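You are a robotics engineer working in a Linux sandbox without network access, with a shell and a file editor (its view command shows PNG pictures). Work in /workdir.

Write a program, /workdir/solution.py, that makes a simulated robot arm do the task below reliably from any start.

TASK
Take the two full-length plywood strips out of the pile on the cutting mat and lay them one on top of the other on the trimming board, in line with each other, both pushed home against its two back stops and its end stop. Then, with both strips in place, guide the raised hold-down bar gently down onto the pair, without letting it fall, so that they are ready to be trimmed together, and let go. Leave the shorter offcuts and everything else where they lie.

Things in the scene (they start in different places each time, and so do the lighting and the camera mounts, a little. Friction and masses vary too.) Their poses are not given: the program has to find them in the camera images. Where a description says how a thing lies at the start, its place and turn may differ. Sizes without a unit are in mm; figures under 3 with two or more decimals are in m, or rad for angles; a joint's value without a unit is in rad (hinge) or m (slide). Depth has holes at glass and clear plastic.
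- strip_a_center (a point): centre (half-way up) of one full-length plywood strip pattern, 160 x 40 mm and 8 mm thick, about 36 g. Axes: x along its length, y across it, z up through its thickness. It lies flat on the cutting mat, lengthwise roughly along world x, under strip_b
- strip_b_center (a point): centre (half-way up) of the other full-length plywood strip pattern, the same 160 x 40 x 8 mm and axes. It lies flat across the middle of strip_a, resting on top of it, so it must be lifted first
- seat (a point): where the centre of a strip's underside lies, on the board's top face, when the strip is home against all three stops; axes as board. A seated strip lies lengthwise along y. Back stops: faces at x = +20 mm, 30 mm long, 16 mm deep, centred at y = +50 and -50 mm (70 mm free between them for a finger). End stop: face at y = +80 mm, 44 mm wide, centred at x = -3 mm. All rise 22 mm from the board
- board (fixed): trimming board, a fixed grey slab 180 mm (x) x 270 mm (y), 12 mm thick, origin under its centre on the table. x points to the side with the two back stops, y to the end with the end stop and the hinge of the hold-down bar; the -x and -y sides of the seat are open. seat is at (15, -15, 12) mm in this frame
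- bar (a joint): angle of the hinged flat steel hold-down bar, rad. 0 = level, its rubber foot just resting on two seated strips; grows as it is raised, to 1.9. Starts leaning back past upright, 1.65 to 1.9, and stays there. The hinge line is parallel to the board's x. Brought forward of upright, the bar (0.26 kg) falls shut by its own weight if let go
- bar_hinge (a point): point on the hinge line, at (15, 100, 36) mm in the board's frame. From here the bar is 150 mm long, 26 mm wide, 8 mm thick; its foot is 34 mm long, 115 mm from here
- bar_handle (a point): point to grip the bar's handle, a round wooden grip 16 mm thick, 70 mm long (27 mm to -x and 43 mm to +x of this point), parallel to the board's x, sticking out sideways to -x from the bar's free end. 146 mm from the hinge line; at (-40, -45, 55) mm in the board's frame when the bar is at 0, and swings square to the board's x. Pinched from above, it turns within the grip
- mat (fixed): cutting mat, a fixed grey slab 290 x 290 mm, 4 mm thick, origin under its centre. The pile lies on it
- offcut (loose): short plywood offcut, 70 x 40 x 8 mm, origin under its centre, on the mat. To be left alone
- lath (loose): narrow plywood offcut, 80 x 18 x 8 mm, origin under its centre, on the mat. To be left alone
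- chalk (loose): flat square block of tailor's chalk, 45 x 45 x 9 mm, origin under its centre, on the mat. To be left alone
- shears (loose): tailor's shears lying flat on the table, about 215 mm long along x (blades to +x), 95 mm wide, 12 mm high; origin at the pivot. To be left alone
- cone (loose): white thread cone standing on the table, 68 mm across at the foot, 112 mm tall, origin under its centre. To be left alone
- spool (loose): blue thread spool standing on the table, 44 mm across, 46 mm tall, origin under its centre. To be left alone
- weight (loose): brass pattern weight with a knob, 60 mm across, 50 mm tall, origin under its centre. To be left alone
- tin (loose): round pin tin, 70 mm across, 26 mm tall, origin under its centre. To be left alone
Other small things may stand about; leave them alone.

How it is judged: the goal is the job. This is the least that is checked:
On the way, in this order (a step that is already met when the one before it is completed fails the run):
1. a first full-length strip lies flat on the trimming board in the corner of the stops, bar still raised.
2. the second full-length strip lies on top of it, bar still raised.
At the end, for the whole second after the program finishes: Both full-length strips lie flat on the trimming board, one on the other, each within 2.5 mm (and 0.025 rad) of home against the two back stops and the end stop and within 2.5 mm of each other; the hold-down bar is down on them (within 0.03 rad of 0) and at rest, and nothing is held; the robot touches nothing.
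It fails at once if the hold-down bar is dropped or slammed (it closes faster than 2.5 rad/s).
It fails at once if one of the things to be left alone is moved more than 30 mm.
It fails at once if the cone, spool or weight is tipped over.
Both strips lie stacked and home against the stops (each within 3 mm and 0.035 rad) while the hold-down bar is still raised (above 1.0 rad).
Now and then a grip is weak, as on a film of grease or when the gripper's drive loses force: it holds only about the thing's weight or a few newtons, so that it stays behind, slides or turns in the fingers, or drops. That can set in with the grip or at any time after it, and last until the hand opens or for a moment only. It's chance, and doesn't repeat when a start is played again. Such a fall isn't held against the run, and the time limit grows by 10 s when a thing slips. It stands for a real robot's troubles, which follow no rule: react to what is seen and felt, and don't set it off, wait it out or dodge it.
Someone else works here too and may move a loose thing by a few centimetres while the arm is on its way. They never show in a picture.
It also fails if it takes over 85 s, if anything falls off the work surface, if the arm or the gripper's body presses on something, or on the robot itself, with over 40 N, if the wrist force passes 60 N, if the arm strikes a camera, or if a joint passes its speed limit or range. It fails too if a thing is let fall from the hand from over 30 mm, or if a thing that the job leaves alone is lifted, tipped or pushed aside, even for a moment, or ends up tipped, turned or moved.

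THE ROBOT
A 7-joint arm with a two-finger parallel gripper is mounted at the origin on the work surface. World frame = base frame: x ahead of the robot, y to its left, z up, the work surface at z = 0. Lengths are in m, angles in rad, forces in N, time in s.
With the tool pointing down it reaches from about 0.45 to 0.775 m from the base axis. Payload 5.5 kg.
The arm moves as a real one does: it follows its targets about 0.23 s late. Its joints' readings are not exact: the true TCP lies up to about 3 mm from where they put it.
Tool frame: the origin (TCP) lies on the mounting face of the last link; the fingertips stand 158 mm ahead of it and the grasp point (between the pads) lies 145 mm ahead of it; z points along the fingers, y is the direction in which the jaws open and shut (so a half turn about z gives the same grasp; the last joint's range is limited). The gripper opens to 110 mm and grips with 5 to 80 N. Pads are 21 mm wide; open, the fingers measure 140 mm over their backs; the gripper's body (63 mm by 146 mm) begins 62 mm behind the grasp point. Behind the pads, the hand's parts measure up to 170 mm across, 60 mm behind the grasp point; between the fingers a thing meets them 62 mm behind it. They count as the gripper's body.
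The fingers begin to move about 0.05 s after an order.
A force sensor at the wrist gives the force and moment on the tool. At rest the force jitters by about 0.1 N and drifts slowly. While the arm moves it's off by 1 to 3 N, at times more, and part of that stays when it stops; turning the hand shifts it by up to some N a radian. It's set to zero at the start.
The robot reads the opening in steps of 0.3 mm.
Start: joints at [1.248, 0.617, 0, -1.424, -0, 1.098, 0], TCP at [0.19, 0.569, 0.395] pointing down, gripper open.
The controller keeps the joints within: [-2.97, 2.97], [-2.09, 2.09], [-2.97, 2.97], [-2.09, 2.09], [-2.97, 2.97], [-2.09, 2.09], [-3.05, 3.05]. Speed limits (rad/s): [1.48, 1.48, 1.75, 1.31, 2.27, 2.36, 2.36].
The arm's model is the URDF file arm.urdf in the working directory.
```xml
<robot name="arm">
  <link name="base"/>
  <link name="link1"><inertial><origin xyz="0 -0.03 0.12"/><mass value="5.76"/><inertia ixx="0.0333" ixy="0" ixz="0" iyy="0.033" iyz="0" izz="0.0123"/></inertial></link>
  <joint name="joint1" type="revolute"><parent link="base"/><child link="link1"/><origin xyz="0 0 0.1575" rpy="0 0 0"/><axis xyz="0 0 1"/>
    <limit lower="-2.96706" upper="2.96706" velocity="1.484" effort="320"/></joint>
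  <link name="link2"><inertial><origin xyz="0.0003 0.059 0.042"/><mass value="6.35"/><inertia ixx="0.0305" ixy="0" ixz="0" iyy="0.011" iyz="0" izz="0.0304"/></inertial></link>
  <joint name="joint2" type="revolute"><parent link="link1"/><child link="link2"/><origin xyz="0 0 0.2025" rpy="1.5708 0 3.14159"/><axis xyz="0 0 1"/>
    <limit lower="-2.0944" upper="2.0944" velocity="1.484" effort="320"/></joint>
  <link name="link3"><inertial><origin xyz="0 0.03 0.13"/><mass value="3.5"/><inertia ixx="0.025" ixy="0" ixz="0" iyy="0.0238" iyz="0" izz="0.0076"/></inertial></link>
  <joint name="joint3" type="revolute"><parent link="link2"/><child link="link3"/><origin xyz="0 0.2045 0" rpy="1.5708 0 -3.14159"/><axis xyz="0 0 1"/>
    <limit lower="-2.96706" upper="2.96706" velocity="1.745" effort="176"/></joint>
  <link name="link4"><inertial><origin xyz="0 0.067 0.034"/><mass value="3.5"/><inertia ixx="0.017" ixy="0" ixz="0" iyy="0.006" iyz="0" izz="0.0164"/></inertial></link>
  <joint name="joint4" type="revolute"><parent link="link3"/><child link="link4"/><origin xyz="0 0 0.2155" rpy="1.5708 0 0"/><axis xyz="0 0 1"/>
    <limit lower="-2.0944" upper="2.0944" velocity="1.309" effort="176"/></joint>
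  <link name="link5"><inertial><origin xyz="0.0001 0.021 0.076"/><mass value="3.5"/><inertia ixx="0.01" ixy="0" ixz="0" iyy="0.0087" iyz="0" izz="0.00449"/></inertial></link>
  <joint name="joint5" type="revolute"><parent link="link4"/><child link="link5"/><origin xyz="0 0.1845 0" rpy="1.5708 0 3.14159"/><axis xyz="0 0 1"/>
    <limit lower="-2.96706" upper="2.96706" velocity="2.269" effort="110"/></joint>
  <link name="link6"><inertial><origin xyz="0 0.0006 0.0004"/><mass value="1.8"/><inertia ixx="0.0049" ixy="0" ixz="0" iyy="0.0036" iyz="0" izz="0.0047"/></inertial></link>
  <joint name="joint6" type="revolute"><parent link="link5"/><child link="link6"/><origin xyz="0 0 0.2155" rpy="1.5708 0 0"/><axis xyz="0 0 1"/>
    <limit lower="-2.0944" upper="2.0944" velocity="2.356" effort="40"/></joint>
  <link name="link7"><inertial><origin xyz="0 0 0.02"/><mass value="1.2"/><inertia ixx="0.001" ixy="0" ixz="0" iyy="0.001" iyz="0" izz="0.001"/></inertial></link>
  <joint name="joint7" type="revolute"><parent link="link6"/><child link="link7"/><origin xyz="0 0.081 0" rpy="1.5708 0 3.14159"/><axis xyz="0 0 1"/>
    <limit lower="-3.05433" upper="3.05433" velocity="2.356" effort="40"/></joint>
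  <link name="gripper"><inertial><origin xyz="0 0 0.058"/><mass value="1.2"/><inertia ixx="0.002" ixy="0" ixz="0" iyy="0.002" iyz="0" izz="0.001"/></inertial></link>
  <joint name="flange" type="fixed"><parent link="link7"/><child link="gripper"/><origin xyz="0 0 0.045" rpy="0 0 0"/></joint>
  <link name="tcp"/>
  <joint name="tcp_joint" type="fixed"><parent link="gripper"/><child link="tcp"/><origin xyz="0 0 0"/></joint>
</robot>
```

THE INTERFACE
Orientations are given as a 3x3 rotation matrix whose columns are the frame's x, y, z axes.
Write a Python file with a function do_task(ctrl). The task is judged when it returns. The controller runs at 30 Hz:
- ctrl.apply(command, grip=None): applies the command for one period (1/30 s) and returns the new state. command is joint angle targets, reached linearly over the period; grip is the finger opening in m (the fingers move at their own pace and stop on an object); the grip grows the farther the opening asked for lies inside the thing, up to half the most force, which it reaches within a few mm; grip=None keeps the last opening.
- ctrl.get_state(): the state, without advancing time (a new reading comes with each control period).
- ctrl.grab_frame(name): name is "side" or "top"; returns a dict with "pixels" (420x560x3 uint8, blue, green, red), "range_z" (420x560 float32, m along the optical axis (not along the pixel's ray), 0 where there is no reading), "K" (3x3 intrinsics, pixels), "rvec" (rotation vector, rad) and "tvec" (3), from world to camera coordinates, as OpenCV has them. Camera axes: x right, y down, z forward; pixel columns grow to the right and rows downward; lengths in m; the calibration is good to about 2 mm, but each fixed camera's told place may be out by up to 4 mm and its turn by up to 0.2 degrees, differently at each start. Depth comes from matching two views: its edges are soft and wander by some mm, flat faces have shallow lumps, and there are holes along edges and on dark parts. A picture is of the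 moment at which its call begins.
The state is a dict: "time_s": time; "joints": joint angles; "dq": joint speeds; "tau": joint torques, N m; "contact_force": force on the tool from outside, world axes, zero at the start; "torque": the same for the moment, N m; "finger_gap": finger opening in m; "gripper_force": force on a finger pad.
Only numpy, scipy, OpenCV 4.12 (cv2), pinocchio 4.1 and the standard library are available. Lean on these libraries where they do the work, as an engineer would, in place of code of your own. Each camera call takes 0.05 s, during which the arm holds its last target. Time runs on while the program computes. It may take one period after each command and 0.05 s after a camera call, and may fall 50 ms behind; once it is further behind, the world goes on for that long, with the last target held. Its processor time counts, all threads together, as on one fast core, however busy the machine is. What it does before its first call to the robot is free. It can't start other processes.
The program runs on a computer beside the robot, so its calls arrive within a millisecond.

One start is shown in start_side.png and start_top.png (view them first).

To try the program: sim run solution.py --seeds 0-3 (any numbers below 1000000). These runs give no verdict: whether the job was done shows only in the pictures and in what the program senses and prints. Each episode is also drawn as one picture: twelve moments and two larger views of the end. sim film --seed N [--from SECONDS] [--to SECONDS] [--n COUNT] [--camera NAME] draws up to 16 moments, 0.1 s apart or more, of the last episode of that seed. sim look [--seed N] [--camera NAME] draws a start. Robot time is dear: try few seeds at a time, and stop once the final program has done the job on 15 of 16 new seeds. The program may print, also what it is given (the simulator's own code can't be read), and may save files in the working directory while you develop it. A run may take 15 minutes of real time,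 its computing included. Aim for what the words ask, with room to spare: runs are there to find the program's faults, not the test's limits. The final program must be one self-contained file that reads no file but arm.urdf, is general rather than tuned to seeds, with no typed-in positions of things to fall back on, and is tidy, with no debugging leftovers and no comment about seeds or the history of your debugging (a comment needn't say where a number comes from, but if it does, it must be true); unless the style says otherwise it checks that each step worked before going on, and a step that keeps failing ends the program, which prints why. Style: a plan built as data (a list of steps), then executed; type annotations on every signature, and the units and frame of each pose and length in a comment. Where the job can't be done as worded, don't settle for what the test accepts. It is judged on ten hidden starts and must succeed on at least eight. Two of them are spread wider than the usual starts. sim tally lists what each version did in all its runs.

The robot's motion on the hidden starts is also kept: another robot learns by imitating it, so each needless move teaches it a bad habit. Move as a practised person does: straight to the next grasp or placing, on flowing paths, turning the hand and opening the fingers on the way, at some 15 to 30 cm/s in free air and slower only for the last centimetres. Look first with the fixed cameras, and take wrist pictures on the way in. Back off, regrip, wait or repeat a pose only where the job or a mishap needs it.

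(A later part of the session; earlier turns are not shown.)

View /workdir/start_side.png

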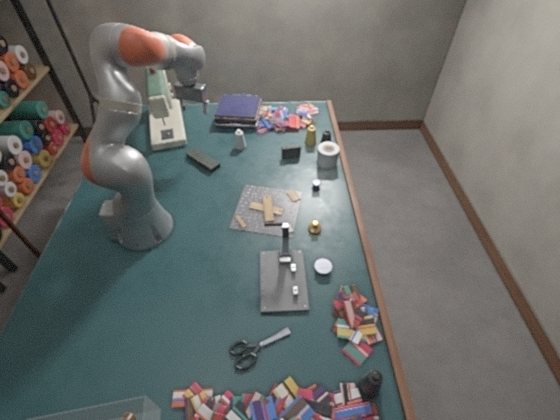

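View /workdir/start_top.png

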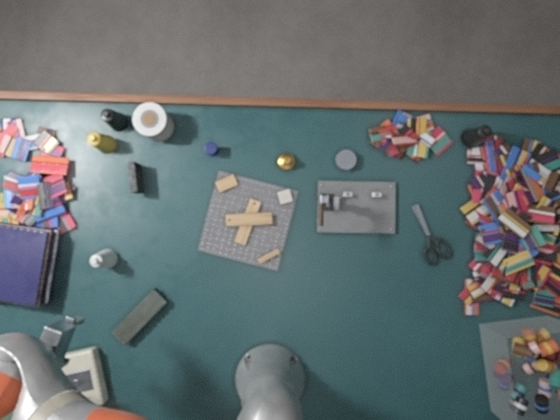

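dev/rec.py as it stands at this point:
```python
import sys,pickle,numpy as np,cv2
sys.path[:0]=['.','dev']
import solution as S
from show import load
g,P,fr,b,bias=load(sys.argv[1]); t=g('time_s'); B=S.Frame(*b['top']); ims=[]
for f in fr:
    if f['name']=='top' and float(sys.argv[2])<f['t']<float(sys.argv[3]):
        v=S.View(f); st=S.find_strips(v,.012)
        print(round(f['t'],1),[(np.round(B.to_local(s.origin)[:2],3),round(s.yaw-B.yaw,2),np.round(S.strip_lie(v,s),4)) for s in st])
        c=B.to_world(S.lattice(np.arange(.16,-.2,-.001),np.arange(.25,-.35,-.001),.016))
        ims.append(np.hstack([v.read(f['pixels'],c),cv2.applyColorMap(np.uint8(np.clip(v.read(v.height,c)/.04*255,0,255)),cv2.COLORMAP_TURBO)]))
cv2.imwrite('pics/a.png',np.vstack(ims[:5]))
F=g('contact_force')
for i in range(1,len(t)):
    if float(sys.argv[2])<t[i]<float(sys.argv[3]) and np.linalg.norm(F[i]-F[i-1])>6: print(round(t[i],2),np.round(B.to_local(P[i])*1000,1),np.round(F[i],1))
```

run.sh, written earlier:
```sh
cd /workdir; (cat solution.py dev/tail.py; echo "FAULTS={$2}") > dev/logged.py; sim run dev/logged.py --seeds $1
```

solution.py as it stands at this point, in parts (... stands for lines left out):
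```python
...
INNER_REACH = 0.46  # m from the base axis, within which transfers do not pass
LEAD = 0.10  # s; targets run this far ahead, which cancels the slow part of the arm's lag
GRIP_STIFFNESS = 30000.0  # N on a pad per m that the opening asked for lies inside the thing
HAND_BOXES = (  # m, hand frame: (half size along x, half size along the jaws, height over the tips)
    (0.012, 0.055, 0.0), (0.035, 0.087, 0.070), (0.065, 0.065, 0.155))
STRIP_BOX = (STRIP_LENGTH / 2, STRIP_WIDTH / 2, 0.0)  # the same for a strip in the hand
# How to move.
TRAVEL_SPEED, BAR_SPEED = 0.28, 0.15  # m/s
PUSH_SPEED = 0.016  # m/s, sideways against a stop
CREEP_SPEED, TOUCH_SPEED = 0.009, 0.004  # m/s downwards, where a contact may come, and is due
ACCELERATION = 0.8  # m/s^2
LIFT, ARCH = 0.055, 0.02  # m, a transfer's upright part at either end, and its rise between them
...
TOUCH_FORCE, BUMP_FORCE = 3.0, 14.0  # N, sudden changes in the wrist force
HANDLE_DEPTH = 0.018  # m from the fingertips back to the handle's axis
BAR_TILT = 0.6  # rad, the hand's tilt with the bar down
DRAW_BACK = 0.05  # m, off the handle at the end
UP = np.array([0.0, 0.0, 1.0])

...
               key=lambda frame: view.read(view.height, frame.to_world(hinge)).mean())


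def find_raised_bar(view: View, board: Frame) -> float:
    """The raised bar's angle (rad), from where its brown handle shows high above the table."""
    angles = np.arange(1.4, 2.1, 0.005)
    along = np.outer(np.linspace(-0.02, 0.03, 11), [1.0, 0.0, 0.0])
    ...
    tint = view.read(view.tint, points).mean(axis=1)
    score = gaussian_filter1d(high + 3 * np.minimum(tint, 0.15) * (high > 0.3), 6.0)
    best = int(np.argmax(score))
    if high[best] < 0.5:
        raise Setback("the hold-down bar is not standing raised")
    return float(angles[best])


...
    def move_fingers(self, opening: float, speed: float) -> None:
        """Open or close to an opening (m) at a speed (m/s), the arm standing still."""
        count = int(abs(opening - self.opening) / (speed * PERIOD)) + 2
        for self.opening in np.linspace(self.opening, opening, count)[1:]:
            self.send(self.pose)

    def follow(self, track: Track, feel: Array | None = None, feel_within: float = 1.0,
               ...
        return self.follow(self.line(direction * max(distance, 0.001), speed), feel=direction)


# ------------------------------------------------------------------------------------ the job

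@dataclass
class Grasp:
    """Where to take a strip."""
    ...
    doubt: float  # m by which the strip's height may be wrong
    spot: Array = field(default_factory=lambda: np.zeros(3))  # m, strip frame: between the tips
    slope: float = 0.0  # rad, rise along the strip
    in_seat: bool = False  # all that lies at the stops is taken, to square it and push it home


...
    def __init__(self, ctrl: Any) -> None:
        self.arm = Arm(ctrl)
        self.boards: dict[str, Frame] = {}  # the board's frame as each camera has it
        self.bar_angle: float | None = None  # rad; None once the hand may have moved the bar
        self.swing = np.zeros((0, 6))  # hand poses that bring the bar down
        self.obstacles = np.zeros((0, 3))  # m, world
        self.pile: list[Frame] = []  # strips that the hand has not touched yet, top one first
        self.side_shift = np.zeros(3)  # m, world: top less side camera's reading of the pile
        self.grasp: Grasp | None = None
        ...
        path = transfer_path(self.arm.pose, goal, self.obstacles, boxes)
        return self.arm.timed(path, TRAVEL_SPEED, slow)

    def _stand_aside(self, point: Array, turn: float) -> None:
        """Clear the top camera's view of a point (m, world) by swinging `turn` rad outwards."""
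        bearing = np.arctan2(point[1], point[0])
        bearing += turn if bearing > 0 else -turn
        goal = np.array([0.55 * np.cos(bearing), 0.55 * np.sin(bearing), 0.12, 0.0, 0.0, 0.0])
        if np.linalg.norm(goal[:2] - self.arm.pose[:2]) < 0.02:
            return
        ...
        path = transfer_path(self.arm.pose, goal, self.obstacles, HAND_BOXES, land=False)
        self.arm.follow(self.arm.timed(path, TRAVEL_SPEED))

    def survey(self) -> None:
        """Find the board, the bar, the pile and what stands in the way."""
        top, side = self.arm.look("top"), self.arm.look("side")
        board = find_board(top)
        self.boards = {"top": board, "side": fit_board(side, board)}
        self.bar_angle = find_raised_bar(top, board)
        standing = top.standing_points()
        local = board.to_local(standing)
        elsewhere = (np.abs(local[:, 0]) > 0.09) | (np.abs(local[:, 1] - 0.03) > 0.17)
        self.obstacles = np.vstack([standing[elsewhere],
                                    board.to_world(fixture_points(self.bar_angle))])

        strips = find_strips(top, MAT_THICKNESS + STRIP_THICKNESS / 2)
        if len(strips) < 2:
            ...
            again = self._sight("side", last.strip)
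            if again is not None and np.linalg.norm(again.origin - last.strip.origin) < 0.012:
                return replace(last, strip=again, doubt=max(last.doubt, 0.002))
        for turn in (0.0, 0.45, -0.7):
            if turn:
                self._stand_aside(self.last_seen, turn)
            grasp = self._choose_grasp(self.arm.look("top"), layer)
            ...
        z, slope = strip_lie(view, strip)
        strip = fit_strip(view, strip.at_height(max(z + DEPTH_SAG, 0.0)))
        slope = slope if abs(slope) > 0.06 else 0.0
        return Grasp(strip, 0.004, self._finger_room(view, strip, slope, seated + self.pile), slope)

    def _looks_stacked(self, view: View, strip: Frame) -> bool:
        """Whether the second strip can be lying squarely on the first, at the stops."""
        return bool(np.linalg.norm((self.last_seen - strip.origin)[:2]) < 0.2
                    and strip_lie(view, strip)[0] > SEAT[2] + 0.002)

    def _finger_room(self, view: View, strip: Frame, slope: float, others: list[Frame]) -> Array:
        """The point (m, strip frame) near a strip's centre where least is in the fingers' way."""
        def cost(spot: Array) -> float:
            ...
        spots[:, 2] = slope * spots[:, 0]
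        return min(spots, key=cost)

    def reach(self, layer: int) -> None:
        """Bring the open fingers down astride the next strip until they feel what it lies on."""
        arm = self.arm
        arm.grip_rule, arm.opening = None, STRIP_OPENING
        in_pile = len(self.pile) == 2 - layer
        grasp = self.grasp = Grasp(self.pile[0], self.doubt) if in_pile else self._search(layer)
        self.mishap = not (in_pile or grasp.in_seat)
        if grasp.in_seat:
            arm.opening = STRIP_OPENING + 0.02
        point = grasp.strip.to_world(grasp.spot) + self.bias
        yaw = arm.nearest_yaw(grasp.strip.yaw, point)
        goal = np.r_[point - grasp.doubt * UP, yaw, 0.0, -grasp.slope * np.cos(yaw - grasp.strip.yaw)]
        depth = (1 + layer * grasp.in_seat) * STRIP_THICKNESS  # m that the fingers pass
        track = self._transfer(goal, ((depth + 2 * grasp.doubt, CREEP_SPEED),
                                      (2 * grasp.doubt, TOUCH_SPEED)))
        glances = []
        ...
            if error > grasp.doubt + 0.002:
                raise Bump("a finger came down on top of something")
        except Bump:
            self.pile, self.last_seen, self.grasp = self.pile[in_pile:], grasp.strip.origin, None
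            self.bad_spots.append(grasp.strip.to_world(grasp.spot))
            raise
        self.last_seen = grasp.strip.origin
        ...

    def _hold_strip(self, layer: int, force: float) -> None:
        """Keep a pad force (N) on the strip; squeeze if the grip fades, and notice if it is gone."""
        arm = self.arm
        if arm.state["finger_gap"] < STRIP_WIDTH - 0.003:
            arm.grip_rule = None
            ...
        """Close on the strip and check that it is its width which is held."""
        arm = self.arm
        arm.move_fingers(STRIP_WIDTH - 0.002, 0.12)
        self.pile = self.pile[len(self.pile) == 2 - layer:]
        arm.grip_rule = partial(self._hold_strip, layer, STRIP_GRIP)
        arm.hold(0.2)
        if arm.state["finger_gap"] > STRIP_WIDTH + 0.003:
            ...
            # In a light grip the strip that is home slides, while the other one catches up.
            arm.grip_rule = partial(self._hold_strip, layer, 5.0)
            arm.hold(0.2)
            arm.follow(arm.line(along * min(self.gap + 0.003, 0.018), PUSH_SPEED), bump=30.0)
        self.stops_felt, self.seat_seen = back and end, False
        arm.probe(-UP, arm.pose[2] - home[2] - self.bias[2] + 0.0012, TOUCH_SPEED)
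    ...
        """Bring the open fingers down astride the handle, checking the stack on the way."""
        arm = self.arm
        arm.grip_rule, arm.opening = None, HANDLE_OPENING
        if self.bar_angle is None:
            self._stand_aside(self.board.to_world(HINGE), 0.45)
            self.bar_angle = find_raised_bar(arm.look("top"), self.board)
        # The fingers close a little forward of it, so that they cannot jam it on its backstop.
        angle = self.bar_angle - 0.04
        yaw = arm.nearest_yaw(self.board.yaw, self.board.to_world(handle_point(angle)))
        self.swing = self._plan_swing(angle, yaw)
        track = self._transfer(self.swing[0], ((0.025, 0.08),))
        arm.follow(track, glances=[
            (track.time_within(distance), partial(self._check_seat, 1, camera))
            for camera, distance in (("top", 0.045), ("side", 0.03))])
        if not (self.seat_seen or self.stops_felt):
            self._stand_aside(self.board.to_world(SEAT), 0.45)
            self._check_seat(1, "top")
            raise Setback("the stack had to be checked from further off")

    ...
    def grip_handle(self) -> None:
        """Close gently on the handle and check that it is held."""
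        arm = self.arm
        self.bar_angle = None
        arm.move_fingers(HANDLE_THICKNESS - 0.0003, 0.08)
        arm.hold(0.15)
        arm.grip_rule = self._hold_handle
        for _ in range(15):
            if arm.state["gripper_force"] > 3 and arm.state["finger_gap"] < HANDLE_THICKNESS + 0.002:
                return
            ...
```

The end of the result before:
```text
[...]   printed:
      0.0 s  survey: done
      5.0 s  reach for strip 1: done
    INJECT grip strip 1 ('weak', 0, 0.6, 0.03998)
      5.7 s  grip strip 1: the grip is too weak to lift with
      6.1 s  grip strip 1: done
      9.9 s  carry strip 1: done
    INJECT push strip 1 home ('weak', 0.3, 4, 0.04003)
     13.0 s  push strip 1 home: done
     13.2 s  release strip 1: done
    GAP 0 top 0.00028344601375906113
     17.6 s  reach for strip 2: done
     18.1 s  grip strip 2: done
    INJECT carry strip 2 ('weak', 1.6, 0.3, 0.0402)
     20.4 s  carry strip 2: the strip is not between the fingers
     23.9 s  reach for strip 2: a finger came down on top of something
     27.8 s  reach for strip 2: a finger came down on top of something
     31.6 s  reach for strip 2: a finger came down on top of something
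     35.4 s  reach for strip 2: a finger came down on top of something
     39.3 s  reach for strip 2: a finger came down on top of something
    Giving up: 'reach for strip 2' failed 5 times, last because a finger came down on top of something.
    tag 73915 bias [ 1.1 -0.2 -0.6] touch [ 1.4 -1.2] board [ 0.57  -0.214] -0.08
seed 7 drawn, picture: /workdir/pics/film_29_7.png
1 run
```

```bash
cd /workdir; python3 dev/rec.py 73915 20 30; cp pics/a.png pics/c.png; python3 dev/rec.py 79200 19 50 | tail -22; sim film --seed 5 --from 19.9 --to 25.4 --n 12 --camera side
```

View /workdir/pics/a.png

View /workdir/pics/c.png

```text
20.6 []
22.0 [(array([-0.119, -0.024]), np.float64(1.51), array([-0.0002, -0.0071])), (array([ 0.015, -0.017]), np.float64(1.57), array([0.0095, 0.017 ]))]
24.1 [(array([ 0.015, -0.016]), np.float64(1.57), array([0.0107, 0.024 ]))]
25.7 [(array([-0.119, -0.024]), np.float64(1.51), array([-0.    , -0.0482])), (array([ 0.015, -0.017]), np.float64(1.57), array([0.011 , 0.0111]))]
28.0 [(array([ 0.015, -0.016]), np.float64(1.57), array([0.0109, 0.0088]))]
29.6 [(array([-0.119, -0.024]), np.float64(1.51), array([-0.001 , -0.0273])), (array([ 0.015, -0.017]), np.float64(1.57), array([ 0.0092, -0.0199]))]
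23.74 [-118.2  -26.8   11.2] [-4.8  2.4 19.7]
23.78 [-118.1  -26.8   11.1] [-10.2   4.6  36. ]
23.81 [-118.1  -26.8   11.1] [-14.2   6.2  49. ]
23.84 [-118.1  -26.8   11.2] [-8.2  3.1 21.9]
23.88 [-118.1  -26.8   11.4] [ 0.1  0.3 -0.2]
27.68 [-118.3  -26.7   11.3] [-2.4  0.3  9.1]
27.71 [-118.3  -26.7   11.2] [-10.    3.9  33.5]
27.74 [-118.2  -26.7   11.1] [-14.1   5.7  46.3]
27.78 [-118.2  -26.7   11.3] [-7.7  2.6 19.3]
27.81 [-118.2  -26.7   11.4] [-0.2  0.2  0.3]
39.27 [ 16.9 -16.7  20. ] [ 2.7 -6.2 -0.2]
41.5 [-37.9 140.6 170.3] [ 1.4  4.2 27.2]
41.53 [-37.6 141.3 168.3] [ 2.3 16.9 35.7]
41.57 [-37.5 141.6 165.9] [ 5.1 -1.9 -2.7]
41.6 [-38.5 141.7 165.9] [  1.9  -4.4 -12.1]
41.63 [-39.  142.3 169.2] [ 1.9 -0.9  3.3]
42.3 [-38.  141.3 168.3] [ 0.9 15.  30.5]
42.33 [-37.8 141.6 165.9] [ 2.4 -0.3  0.2]
42.4 [-38.7 142.2 163.4] [  2.8  -6.6 -10.2]
42.43 [-39.1 144.1 166.1] [2.9 0.6 1.3]
43.17 [-38.  141.4 168.2] [ 1.3 13.3 27.4]
43.2 [-37.9 141.6 165.7] [3.7 0.7 0.4]
43.27 [-38.7 142.2 163.3] [  2.6  -6.5 -10. ]
43.3 [-39.2 144.1 166.1] [3.6 0.4 3.5]
44.03 [-38.  141.4 168.2] [ 1.  14.4 28.5]
44.07 [-37.9 141.6 165.7] [3.5 0.2 1.3]
44.13 [-38.7 142.3 163.3] [ 2.9 -7.3 -9.2]
44.17 [-39.3 144.2 165.9] [2.6 0.4 4.6]
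44.9 [-38.1 141.3 168.6] [ 1.4 10.4 26.6]
44.93 [-37.9 141.7 166.2] [ 3.  -0.1 -0.4]
45.0 [-38.8 142.2 163.8] [  2.2  -6.5 -11.3]
45.03 [-39.3 143.8 166.8] [3.  0.9 2.1]
picture: /workdir/pics/part_1_5.png
```

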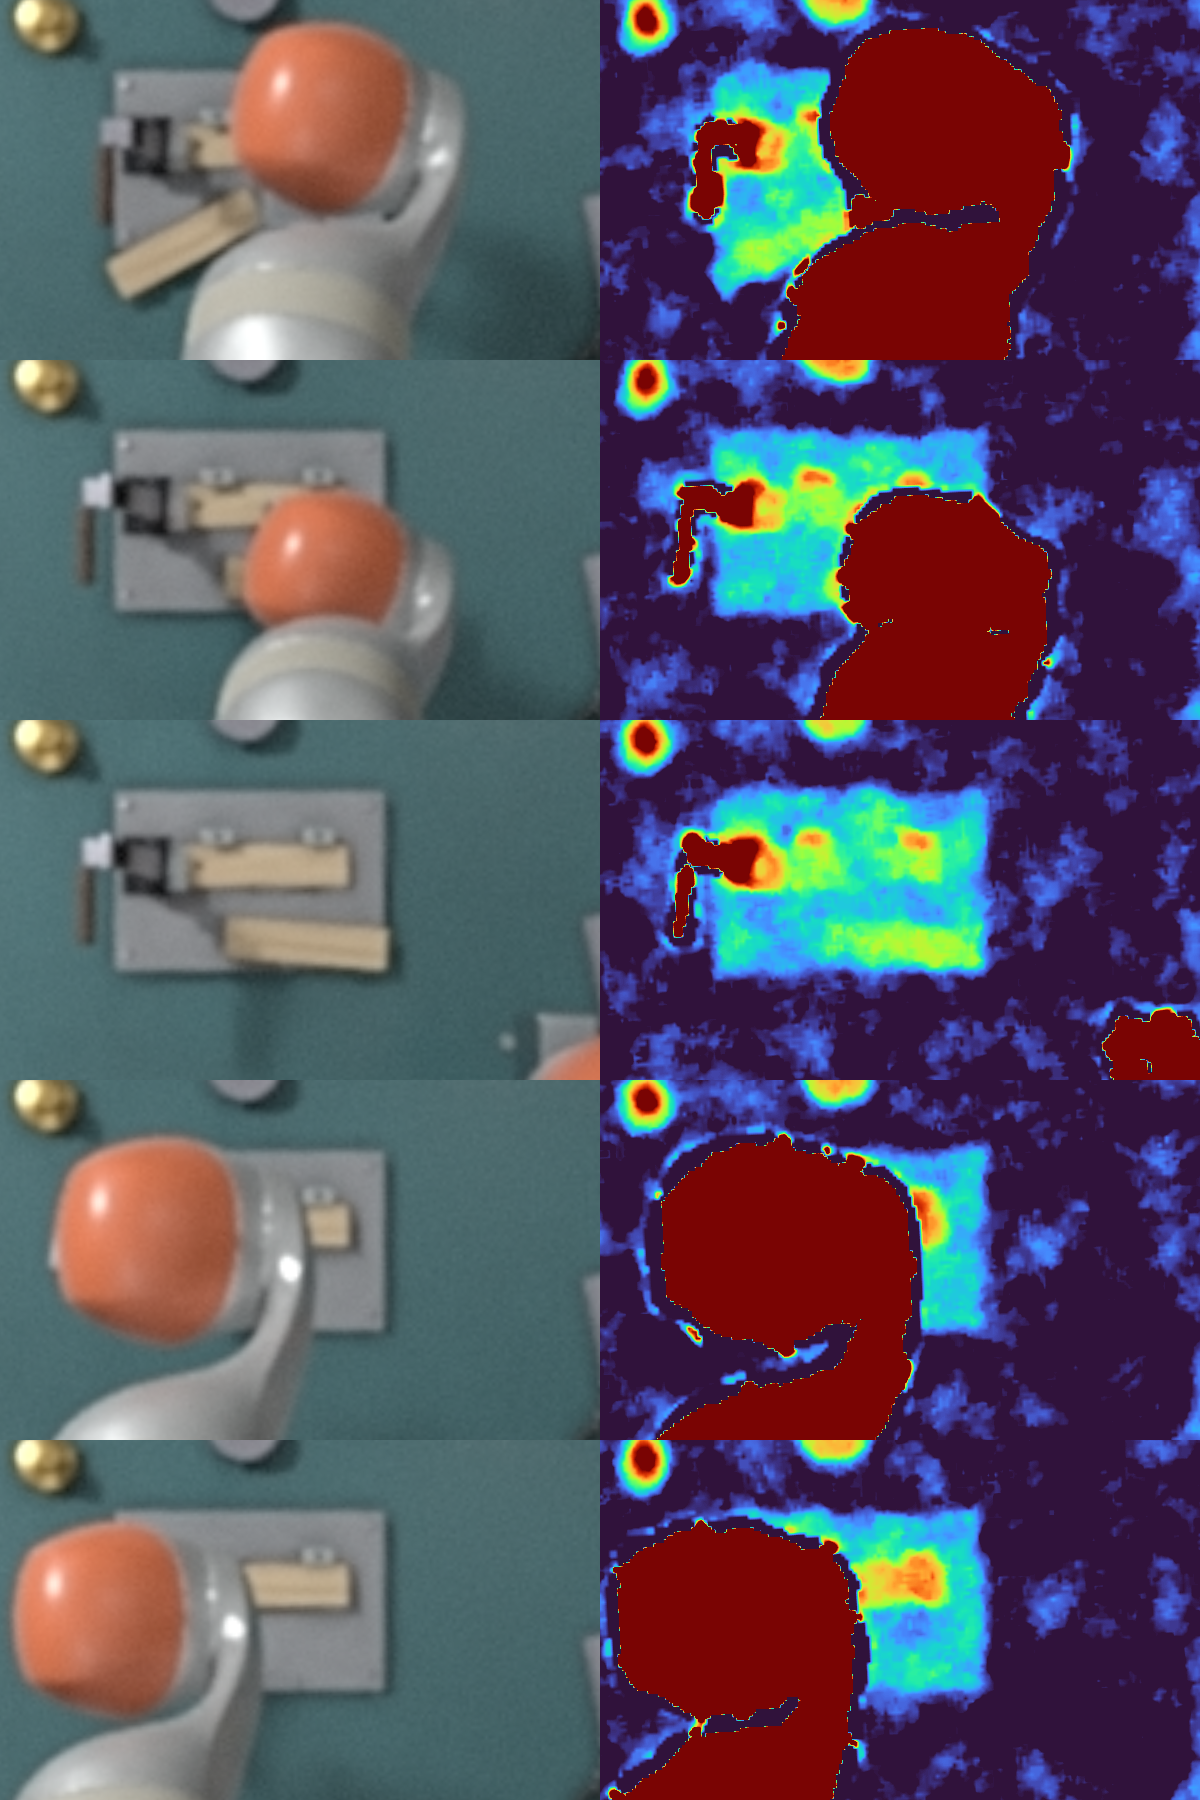

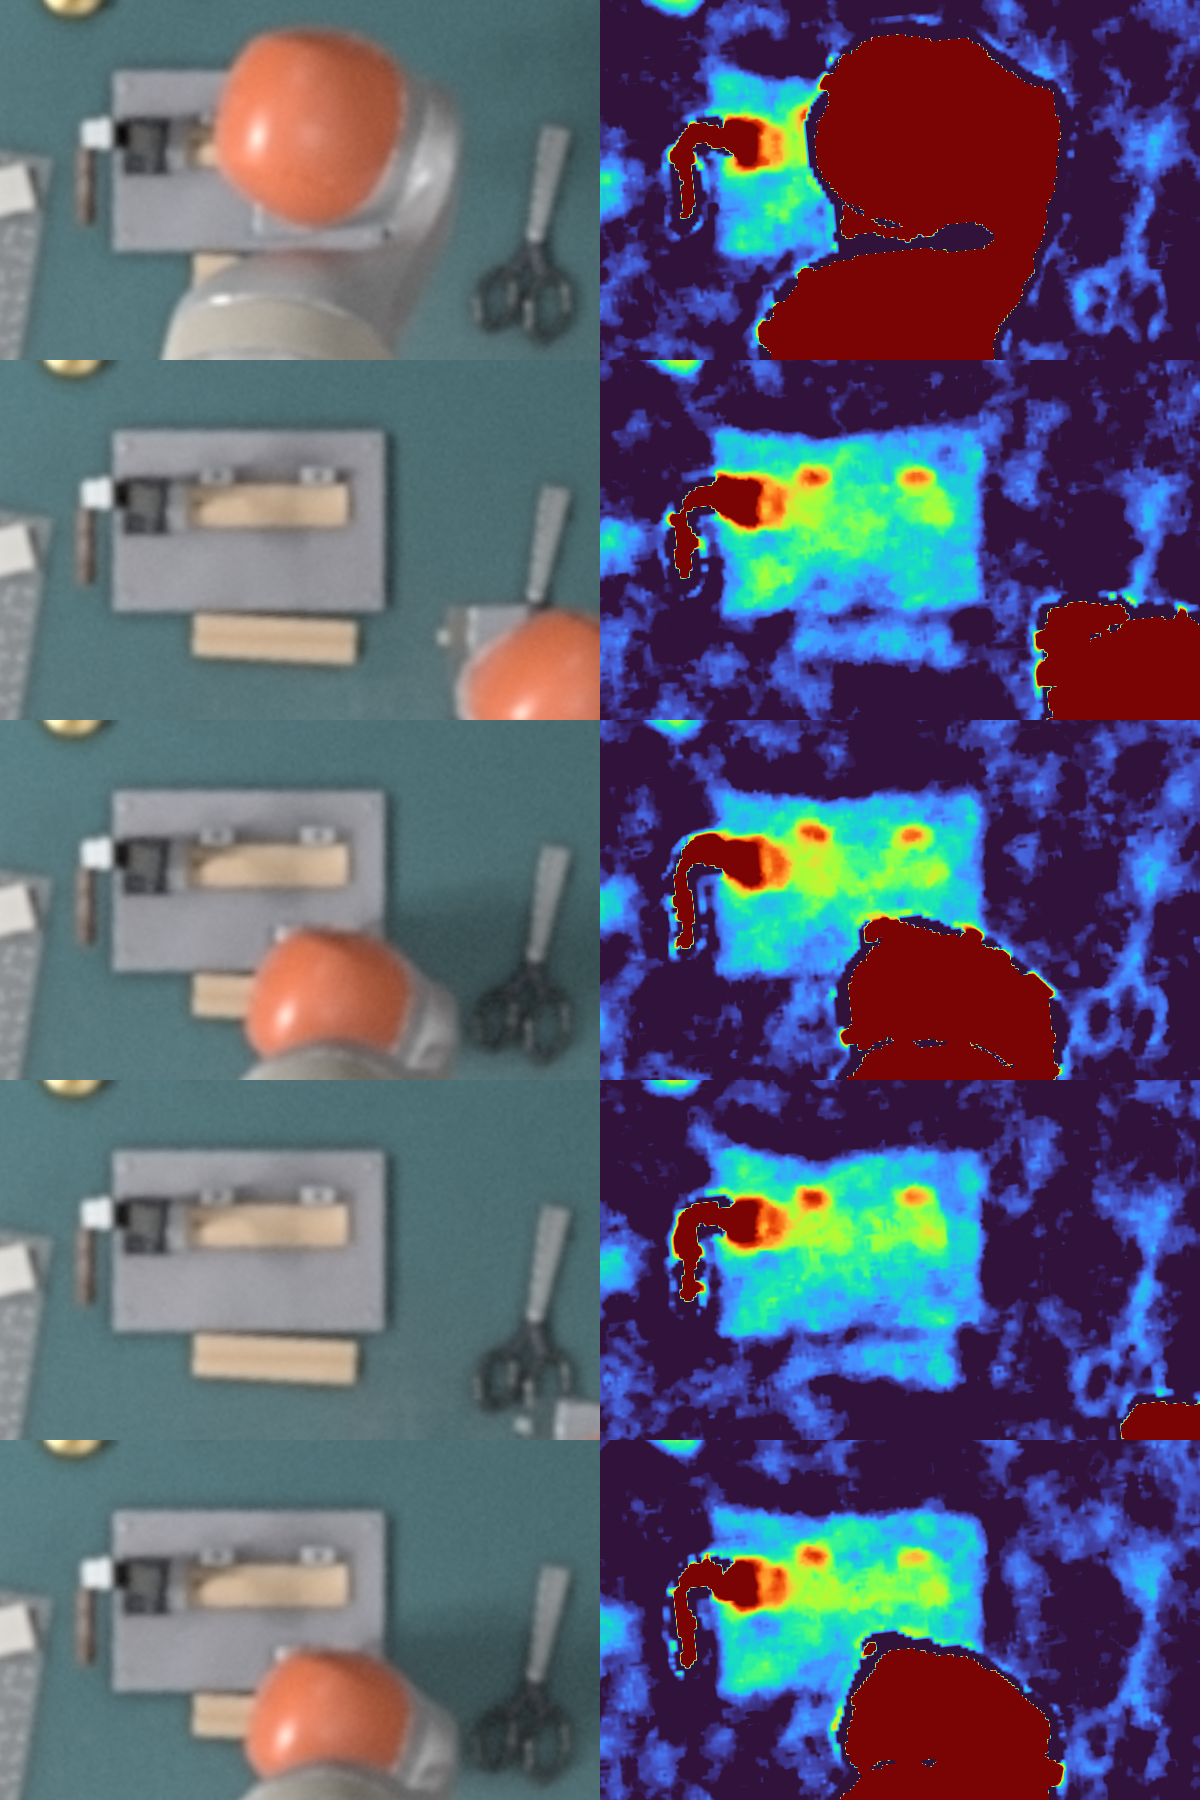

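```bash
cd /workdir; python3 - <<'E'
s=open('solution.py').read()
def rep(a,b,new):
    global s
    i=s.index(a); j=s.index(b,i); s=s[:i]+new+s[j:]
def sub(a,b):
    global s
    assert s.count(a)==1,(a,s.count(a)); s=s.replace(a,b)
sub('CREEP_SPEED, TOUCH_SPEED = 0.009, 0.004','CREEP_SPEED, TOUCH_SPEED = 0.008, 0.004')
sub('''HAND_BOXES = (''','''ARM_STIFFNESS = 33000.0  # N per m that a target lies below what the fingertips stand on
HAND_BOXES = (''')
sub('''def find_raised_bar(view: View, board: Frame) -> float:
    """The raised bar's angle (rad), from where its brown handle shows high above the table."""''','''def find_raised_bar(view: View, board: Frame) -> float | None:
    """The bar's angle (rad), from where its brown handle shows high up; None if it does not."""''')
sub('''    if high[best] < 0.5:
        raise Setback("the hold-down bar is not standing raised")
    return float(angles[best])''','''    arm_in_the_way = np.mean(view.read(view.height, points) > 0.25) > 0.02
    return None if arm_in_the_way or high[best] < 0.5 else float(angles[best])''')
sub('''        self.bar_angle = find_raised_bar(top, board)
        standing''','''        standing''')
sub('''        self.obstacles = np.vstack([standing[elsewhere],
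                                    board.to_world(fixture_points(self.bar_angle))])
''','''        self.clutter = standing[elsewhere]
        if not self._locate_bar(top):
            raise Setback("the hold-down bar is not seen standing raised")
''')
sub('''        self.obstacles = np.zeros((0, 3))  # m, world
''','''        self.clutter = np.zeros((0, 3))  # m, world: points on what stands about
        self.obstacles = np.zeros((0, 3))  # m, world: those, and points on the stops and the bar
''')
sub('''    def survey(self)''','''    def _locate_bar(self, view: View) -> bool:
        """Take the raised bar's angle from a picture, if it shows."""
        self.bar_angle = find_raised_bar(view, self.board)
        if self.bar_angle is not None:
            fixtures = self.board.to_world(fixture_points(self.bar_angle))
            self.obstacles = np.vstack([self.clutter, fixtures])
        return self.bar_angle is not None

    def survey(self)''')
sub('''        if self.bar_angle is None:
            self._stand_aside(self.board.to_world(HINGE), 0.45)
            self.bar_angle = find_raised_bar(arm.look("top"), self.board)
''','''        if self.bar_angle is None and not self._locate_bar(arm.look("top")):
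            self._stand_aside(self.board.to_world(SEAT), -0.4 * np.sign(self.board.origin[1]) - 0.1)
            if not self._locate_bar(arm.look("top")):
                raise Setback("the hold-down bar is not seen standing raised")
''')
sub('''        arm.follow(track, glances=[
            (track.time_within(distance), partial(self._check_seat, 1, camera))
            for camera, distance in (("top", 0.045), ("side", 0.03))])
''','''        self.bar_angle = None
        arm.follow(track, glances=[
            (track.time_within(distance), partial(self._check_seat, 1, camera))
            for camera, distance in (("top", 0.045), ("side", 0.03))])
''')
sub('''        arm = self.arm
        self.bar_angle = None
        arm.move_fingers(HANDLE_THICKNESS - 0.0003''','''        arm = self.arm
        arm.move_fingers(HANDLE_THICKNESS - 0.0003''')
# stand aside: signed swing about the base
rep('    def _stand_aside','        goal = np.array([0.55','''    def _stand_aside(self, point: Array, turn: float) -> None:
        """Clear the top camera's view of a point (m, world): go `turn` rad round the base from it."""
        bearing = np.arctan2(point[1], point[0]) + turn
''')
sub('self._stand_aside(self.board.to_world(SEAT), -0.4 * np.sign(self.board.origin[1]) - 0.1)','self._stand_aside(self.board.to_world(HINGE), -0.55)')
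sub('''            self._stand_aside(self.board.to_world(SEAT), 0.45)
''','''            self._stand_aside(self.board.to_world(SEAT), 0.65)
''')
sub('''        for turn in (0.0, 0.45, -0.7):
''','''        self.bar_angle = None  # the falling strip or the hand that fetches it may nudge the bar
        outward = np.copysign(1.0, self.last_seen[1])
        for turn in (0.0, 0.45 * outward, -0.7 * outward):
''')
rep('        return Grasp(strip, 0.004, self._finger_room','    def _looks_stacked','''        crowding = partial(self._crowding, view, strip, seated + self.pile)
        spots = lattice(np.linspace(-0.056, 0.056, 15), [-0.008, 0.0, 0.008], 0.0).reshape(-1, 3)
        spots[:, 2] = slope * spots[:, 0]
        spot = min(spots, key=lambda spot: max(crowding(spot)) + 0.12 * np.abs(spot[:2]).sum()
                   + self._wrist_crowding(strip, spot))
        right, left = crowding(spot)
        hemmed_in = int(right > BLOCKED) - int(left > BLOCKED)
        return Grasp(strip, 0.004, spot, slope, pull=hemmed_in)

''')
rep('    def _finger_room','    def reach(self','''    def _crowding(self, view: View, strip: Frame, others: list[Frame], spot: Array) -> list[float]:
        """How much is in the way of the fingers at -y and +y of a spot (m, strip frame).

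        It is the height (m) of what stands there, with other drawbacks put in the same terms.
        """
        centre = strip.to_world(spot)
        tried = any(np.linalg.norm((centre - bad)[:2]) < 0.012 for bad in self.bad_spots)
        near = strip.to_local(self.obstacles[self.obstacles[:, 2] < centre[2] + 0.08]) - spot
        costs = []
        for side in (-1, 1):
            finger = strip.to_world(spot + lattice(np.linspace(-0.014, 0.014, 5),
                                                   side * np.linspace(0.031, 0.052, 4), 0.0))
            rise = view.read(view.height, finger).mean() - centre[2]
            on_board = np.abs(self.board.to_local(finger)[..., :2]) < np.array(BOARD_SIZE) / 2
            blocked = centre[2] < BOARD_THICKNESS - 0.005 and on_board.all(axis=-1).any()
            blocked |= np.any((np.abs(near[:, 0]) < 0.016) & (np.abs(near[:, 1] - side * 0.036) < 0.017))
            scraps = view.read(view.wood, finger) > 0.15
            for other in [strip, *others]:
                scraps &= ~covers(other, finger, 0.012)
            costs.append(max(rise, 0.004) + 0.015 * scraps.mean() + 0.006 * tried + BLOCKED * blocked)
        return costs

    def _wrist_crowding(self, strip: Frame, spot: Array) -> float:
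        """How far (m) the hand's body and wrist, over a spot (m, strip frame), reach into things."""
        near = strip.to_local(self.obstacles) - spot
        return max(np.min([half_x + 0.01 - np.abs(near[:, 0]), half_y + 0.01 - np.abs(near[:, 1]),
                           near[:, 2] + 0.01 - rise], axis=0).max().clip(0.0)
                   for half_x, half_y, rise in HAND_BOXES[1:])

    def _pull_clear(self, grasp: Grasp) -> None:
        """Slide a hemmed-in strip sideways under the closed fingertips."""
        arm, strip = self.arm, grasp.strip
        arm.opening = 0.0
        point = strip.to_world([0.0, 0.007 * grasp.pull, STRIP_THICKNESS - grasp.doubt]) + self.bias
        goal = np.r_[point, arm.nearest_yaw(strip.yaw, point), 0.0, 0.0]
        if arm.follow(self._transfer(goal, ((2 * grasp.doubt + 0.002, TOUCH_SPEED),)),
                      feel=-UP, feel_within=0.035):
            arm.drag(0.035 * grasp.pull * strip.axes[1], 6.0)
        self.last_seen, self.grasp = arm.pose[:3], None
        arm.follow(arm.line(0.02 * UP, TRAVEL_SPEED))

''')
sub('''    in_seat: bool = False''','''    pull: int = 0  # +1 or -1: there is no room for a finger until it is pulled along its y
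    in_seat: bool = False''')
sub('''DRAW_BACK = 0.05''','''BLOCKED = 0.025  # m, the height that a place where a finger cannot go counts as
DRAW_BACK = 0.05''')
sub('''        self.mishap = not (in_pile or grasp.in_seat)
''','''        if grasp.pull:
            self._pull_clear(grasp)
            raise Setback("the strip had to be pulled clear first")
        self.mishap = not (in_pile or grasp.in_seat)
''')
sub('''  # m that the fingers pass
''','''  # m of things that the fingers pass
        if self.mishap:
            near = grasp.strip.to_local(self.obstacles) - grasp.spot
            beside = (np.abs(near[:, 0]) < 0.025) & (np.abs(near[:, 1]) < 0.06) & (near[:, 2] < 0.05)
            depth = near[beside, 2].max(initial=max(depth, BOARD_THICKNESS - point[2]))
''')
sub('''            self.pile, self.last_seen, self.grasp = self.pile[in_pile:], grasp.strip.origin, None
''','''            self.pile = self.pile[1:] if in_pile else self.pile
            self.last_seen, self.grasp = grasp.strip.origin, None
''')
sub('''        self.pile = self.pile[len(self.pile) == 2 - layer:]
''','''        if len(self.pile) == 2 - layer:
            self.pile.pop(0)
''')
sub('min(self.gap + 0.003, 0.018)','min(1.5 * self.gap + 0.004, 0.018)')
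sub('''

# ------------------------------------------------------------------------------------ the job''','''
    def drag(self, shift: Array, force: float) -> None:
        """Move by a level vector (m, world), pressing with a force (N) on what was just touched."""
        unloaded = np.median(self._forces, axis=0)[2]  # N
        self.send(shifted(self.pose, -force / ARM_STIFFNESS * UP))
        for share in np.diff(ease(np.linspace(-0.25, 1.0, 60))):
            excess = self._forces[-1][2] - unloaded - force
            self.send(shifted(self.pose, share * shift + 0.15 * excess / ARM_STIFFNESS * UP))


# ------------------------------------------------------------------------------------ the job''')
sub('''        for self.opening in np.linspace(self.opening, opening, count)[1:]:
''','''        for step in np.linspace(self.opening, opening, count)[1:]:
            self.opening = float(step)
''')
sub("  # rad; None once the hand may have moved the bar","  # rad; None whenever the bar may have been moved")
open('solution.py','w').write(s)
E
python3 - <<'E'
import sys,pickle,numpy as np,time
sys.path[:0]=['/workdir']
import solution as S
for tag,ts,layer in (('73915',(22.0,),1),('79200',(20.7,30.4),1),('19649',(10.3,30.7),1)):
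    log,fr,b,bias=pickle.load(open(f'/workdir/data/r_{tag}.pkl','rb'))
    it=iter(fr)
    class C:
        get_state=lambda s:log[0]
        grab_frame=lambda s,n:next(it)
    j=S.Job(C()); j.survey(); j.pile=[] if tag!='19649' else j.pile[1:]
    for t in ts:
        f=min(fr,key=lambda f:abs(f['t']-t)); t0=time.process_time()
        g=j._choose_grasp(S.View(f),1 if not j.pile else 0); j.pile=[]
        print(tag,t,np.round(j.board.to_local(g.strip.origin),3),round(g.strip.yaw,2),g.spot,g.slope,g.pull,g.in_seat,round(time.process_time()-t0,2))
    print([ (round(f['t'],1),S.find_raised_bar(S.View(f),j.board)) for f in fr if f['name']=='top'])
E
sh dev/run.sh 7 "'carry strip 2':('weak',1.6,0.3,0.0402)"; sh dev/run.sh 5 "'carry strip 2':('weak',2.15,0.3,0.0402)"
```

```text
73915 22.0 [-0.119 -0.026  0.001] 1.43 [0. 0. 0.] 0.0 1 False 0.12
[(0, 1.8299999999999907), (1.5, 1.8299999999999907), (14.8, None), (15.2, None), (20.6, 1.914999999999989), (22.0, 1.909999999999989), (24.1, 1.9049999999999891), (25.7, 1.8999999999999893), (28.0, 1.8999999999999893), (29.6, 1.914999999999989), (31.8, 1.8999999999999893), (33.4, 1.909999999999989), (35.6, 1.8999999999999893), (37.2, 1.909999999999989), (39.3, 1.9049999999999891)]
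79200 20.7 [-0.083  0.065  0.011] 2.01 [ 0.024 -0.008  0.   ] 0.0 0 False 0.16
79200 30.4 [-0.065 -0.057  0.012] 1.43 [0. 0. 0.] 0.0 0 False 0.13
[(0, 1.7649999999999921), (1.2, 1.7549999999999923), (14.4, None), (14.8, 1.7649999999999921), (20.7, 1.7649999999999921), (28.7, 1.9049999999999891), (30.4, 1.8999999999999893), (41.1, None), (45.0, None)]
19649 10.3 [ 0.059 -0.194  0.008] 1.69 [0. 0. 0.] 0.0817746727261692 0 False 0.11
19649 30.7 [-0.    -0.032  0.021] 1.59 [0. 0. 0.] 0.0 0 False 0.11
[(0, 1.7399999999999927), (2.8, 1.7399999999999927), (8.9, 1.7349999999999928), (10.3, None), (22.5, 1.7549999999999923), (22.9, 1.7449999999999926), (28.7, 1.7499999999999925), (30.7, 1.7499999999999925), (42.1, None), (47.7, None), (47.7, None)]
seed 7: ran (38.89 s, 0.09 s of it while the program computed)
  peaks (forces smoothed over 0.04 s; joint_speed as a share of its limit): {'wrist_N': 19.61, 'joint_speed': 0.71}
  printed:
      0.0 s  survey: done
      5.2 s  reach for strip 1: done
      5.6 s  grip strip 1: done
      9.5 s  carry strip 1: done
     12.4 s  push strip 1 home: done
     12.6 s  release strip 1: done
    GAP 0 top 0.00028805723589058613
     17.1 s  reach for strip 2: done
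     17.6 s  grip strip 2: done
    INJECT carry strip 2 ('weak', 1.6, 0.3, 0.0402)
     19.9 s  carry strip 2: the strip is not between the fingers
     25.0 s  reach for strip 2: done
     25.5 s  grip strip 2: done
     27.5 s  carry strip 2: done
     30.1 s  push strip 2 home: done
     30.3 s  release strip 2: done
    GAP 1 top -0.0006825958714838222
     32.6 s  reach for the handle: done
     33.3 s  grip the handle: done
     36.3 s  lower the bar: done
     37.4 s  let go: done
     37.4 s  check the bar: done
    tag 73915 bias [ 0.9 -0.2 -0.7] touch [ 0.9 -1.2  1.2 -0.1] board [ 0.57  -0.214] -0.08
seed 7 drawn, picture: /workdir/pics/film_30_7.png
1 run
seed 5: ran (50.03 s, 0.15 s of it while the program computed)
  peaks (forces smoothed over 0.04 s; joint_speed as a share of its limit): {'wrist_N': 21.49, 'joint_speed': 0.71}
  printed:
      0.0 s  survey: done
      4.8 s  reach for strip 1: done
      5.2 s  grip strip 1: done
      9.4 s  carry strip 1: done
     12.4 s  push strip 1 home: done
     12.6 s  release strip 1: done
    GAP 0 top 0.0006498293272490845
     17.5 s  reach for strip 2: done
     18.0 s  grip strip 2: done
    INJECT carry strip 2 ('weak', 2.15, 0.3, 0.0402)
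     20.8 s  carry strip 2: the strip is not between the fingers
     26.6 s  reach for strip 2: done
     27.0 s  grip strip 2: done
     29.6 s  carry strip 2: the strip was held off its centre and is taken afresh
     35.7 s  reach for strip 2: done
     36.1 s  grip strip 2: done
     38.2 s  carry strip 2: done
     40.8 s  push strip 2 home: done
     41.0 s  release strip 2: done
    GAP 1 top None
    GAP 1 side 0.00047245845308694235
     43.2 s  reach for the handle: done
     44.0 s  grip the handle: done
     47.5 s  lower the bar: done
     48.6 s  let go: done
     48.6 s  check the bar: done
    tag 79200 bias [ 1.9 -0.2 -0.5] touch [ 2.  -2.2  1.9 -0.8] board [ 0.586 -0.181] -0.07
seed 5 drawn, picture: /workdir/pics/film_31_5.png
1 run
```

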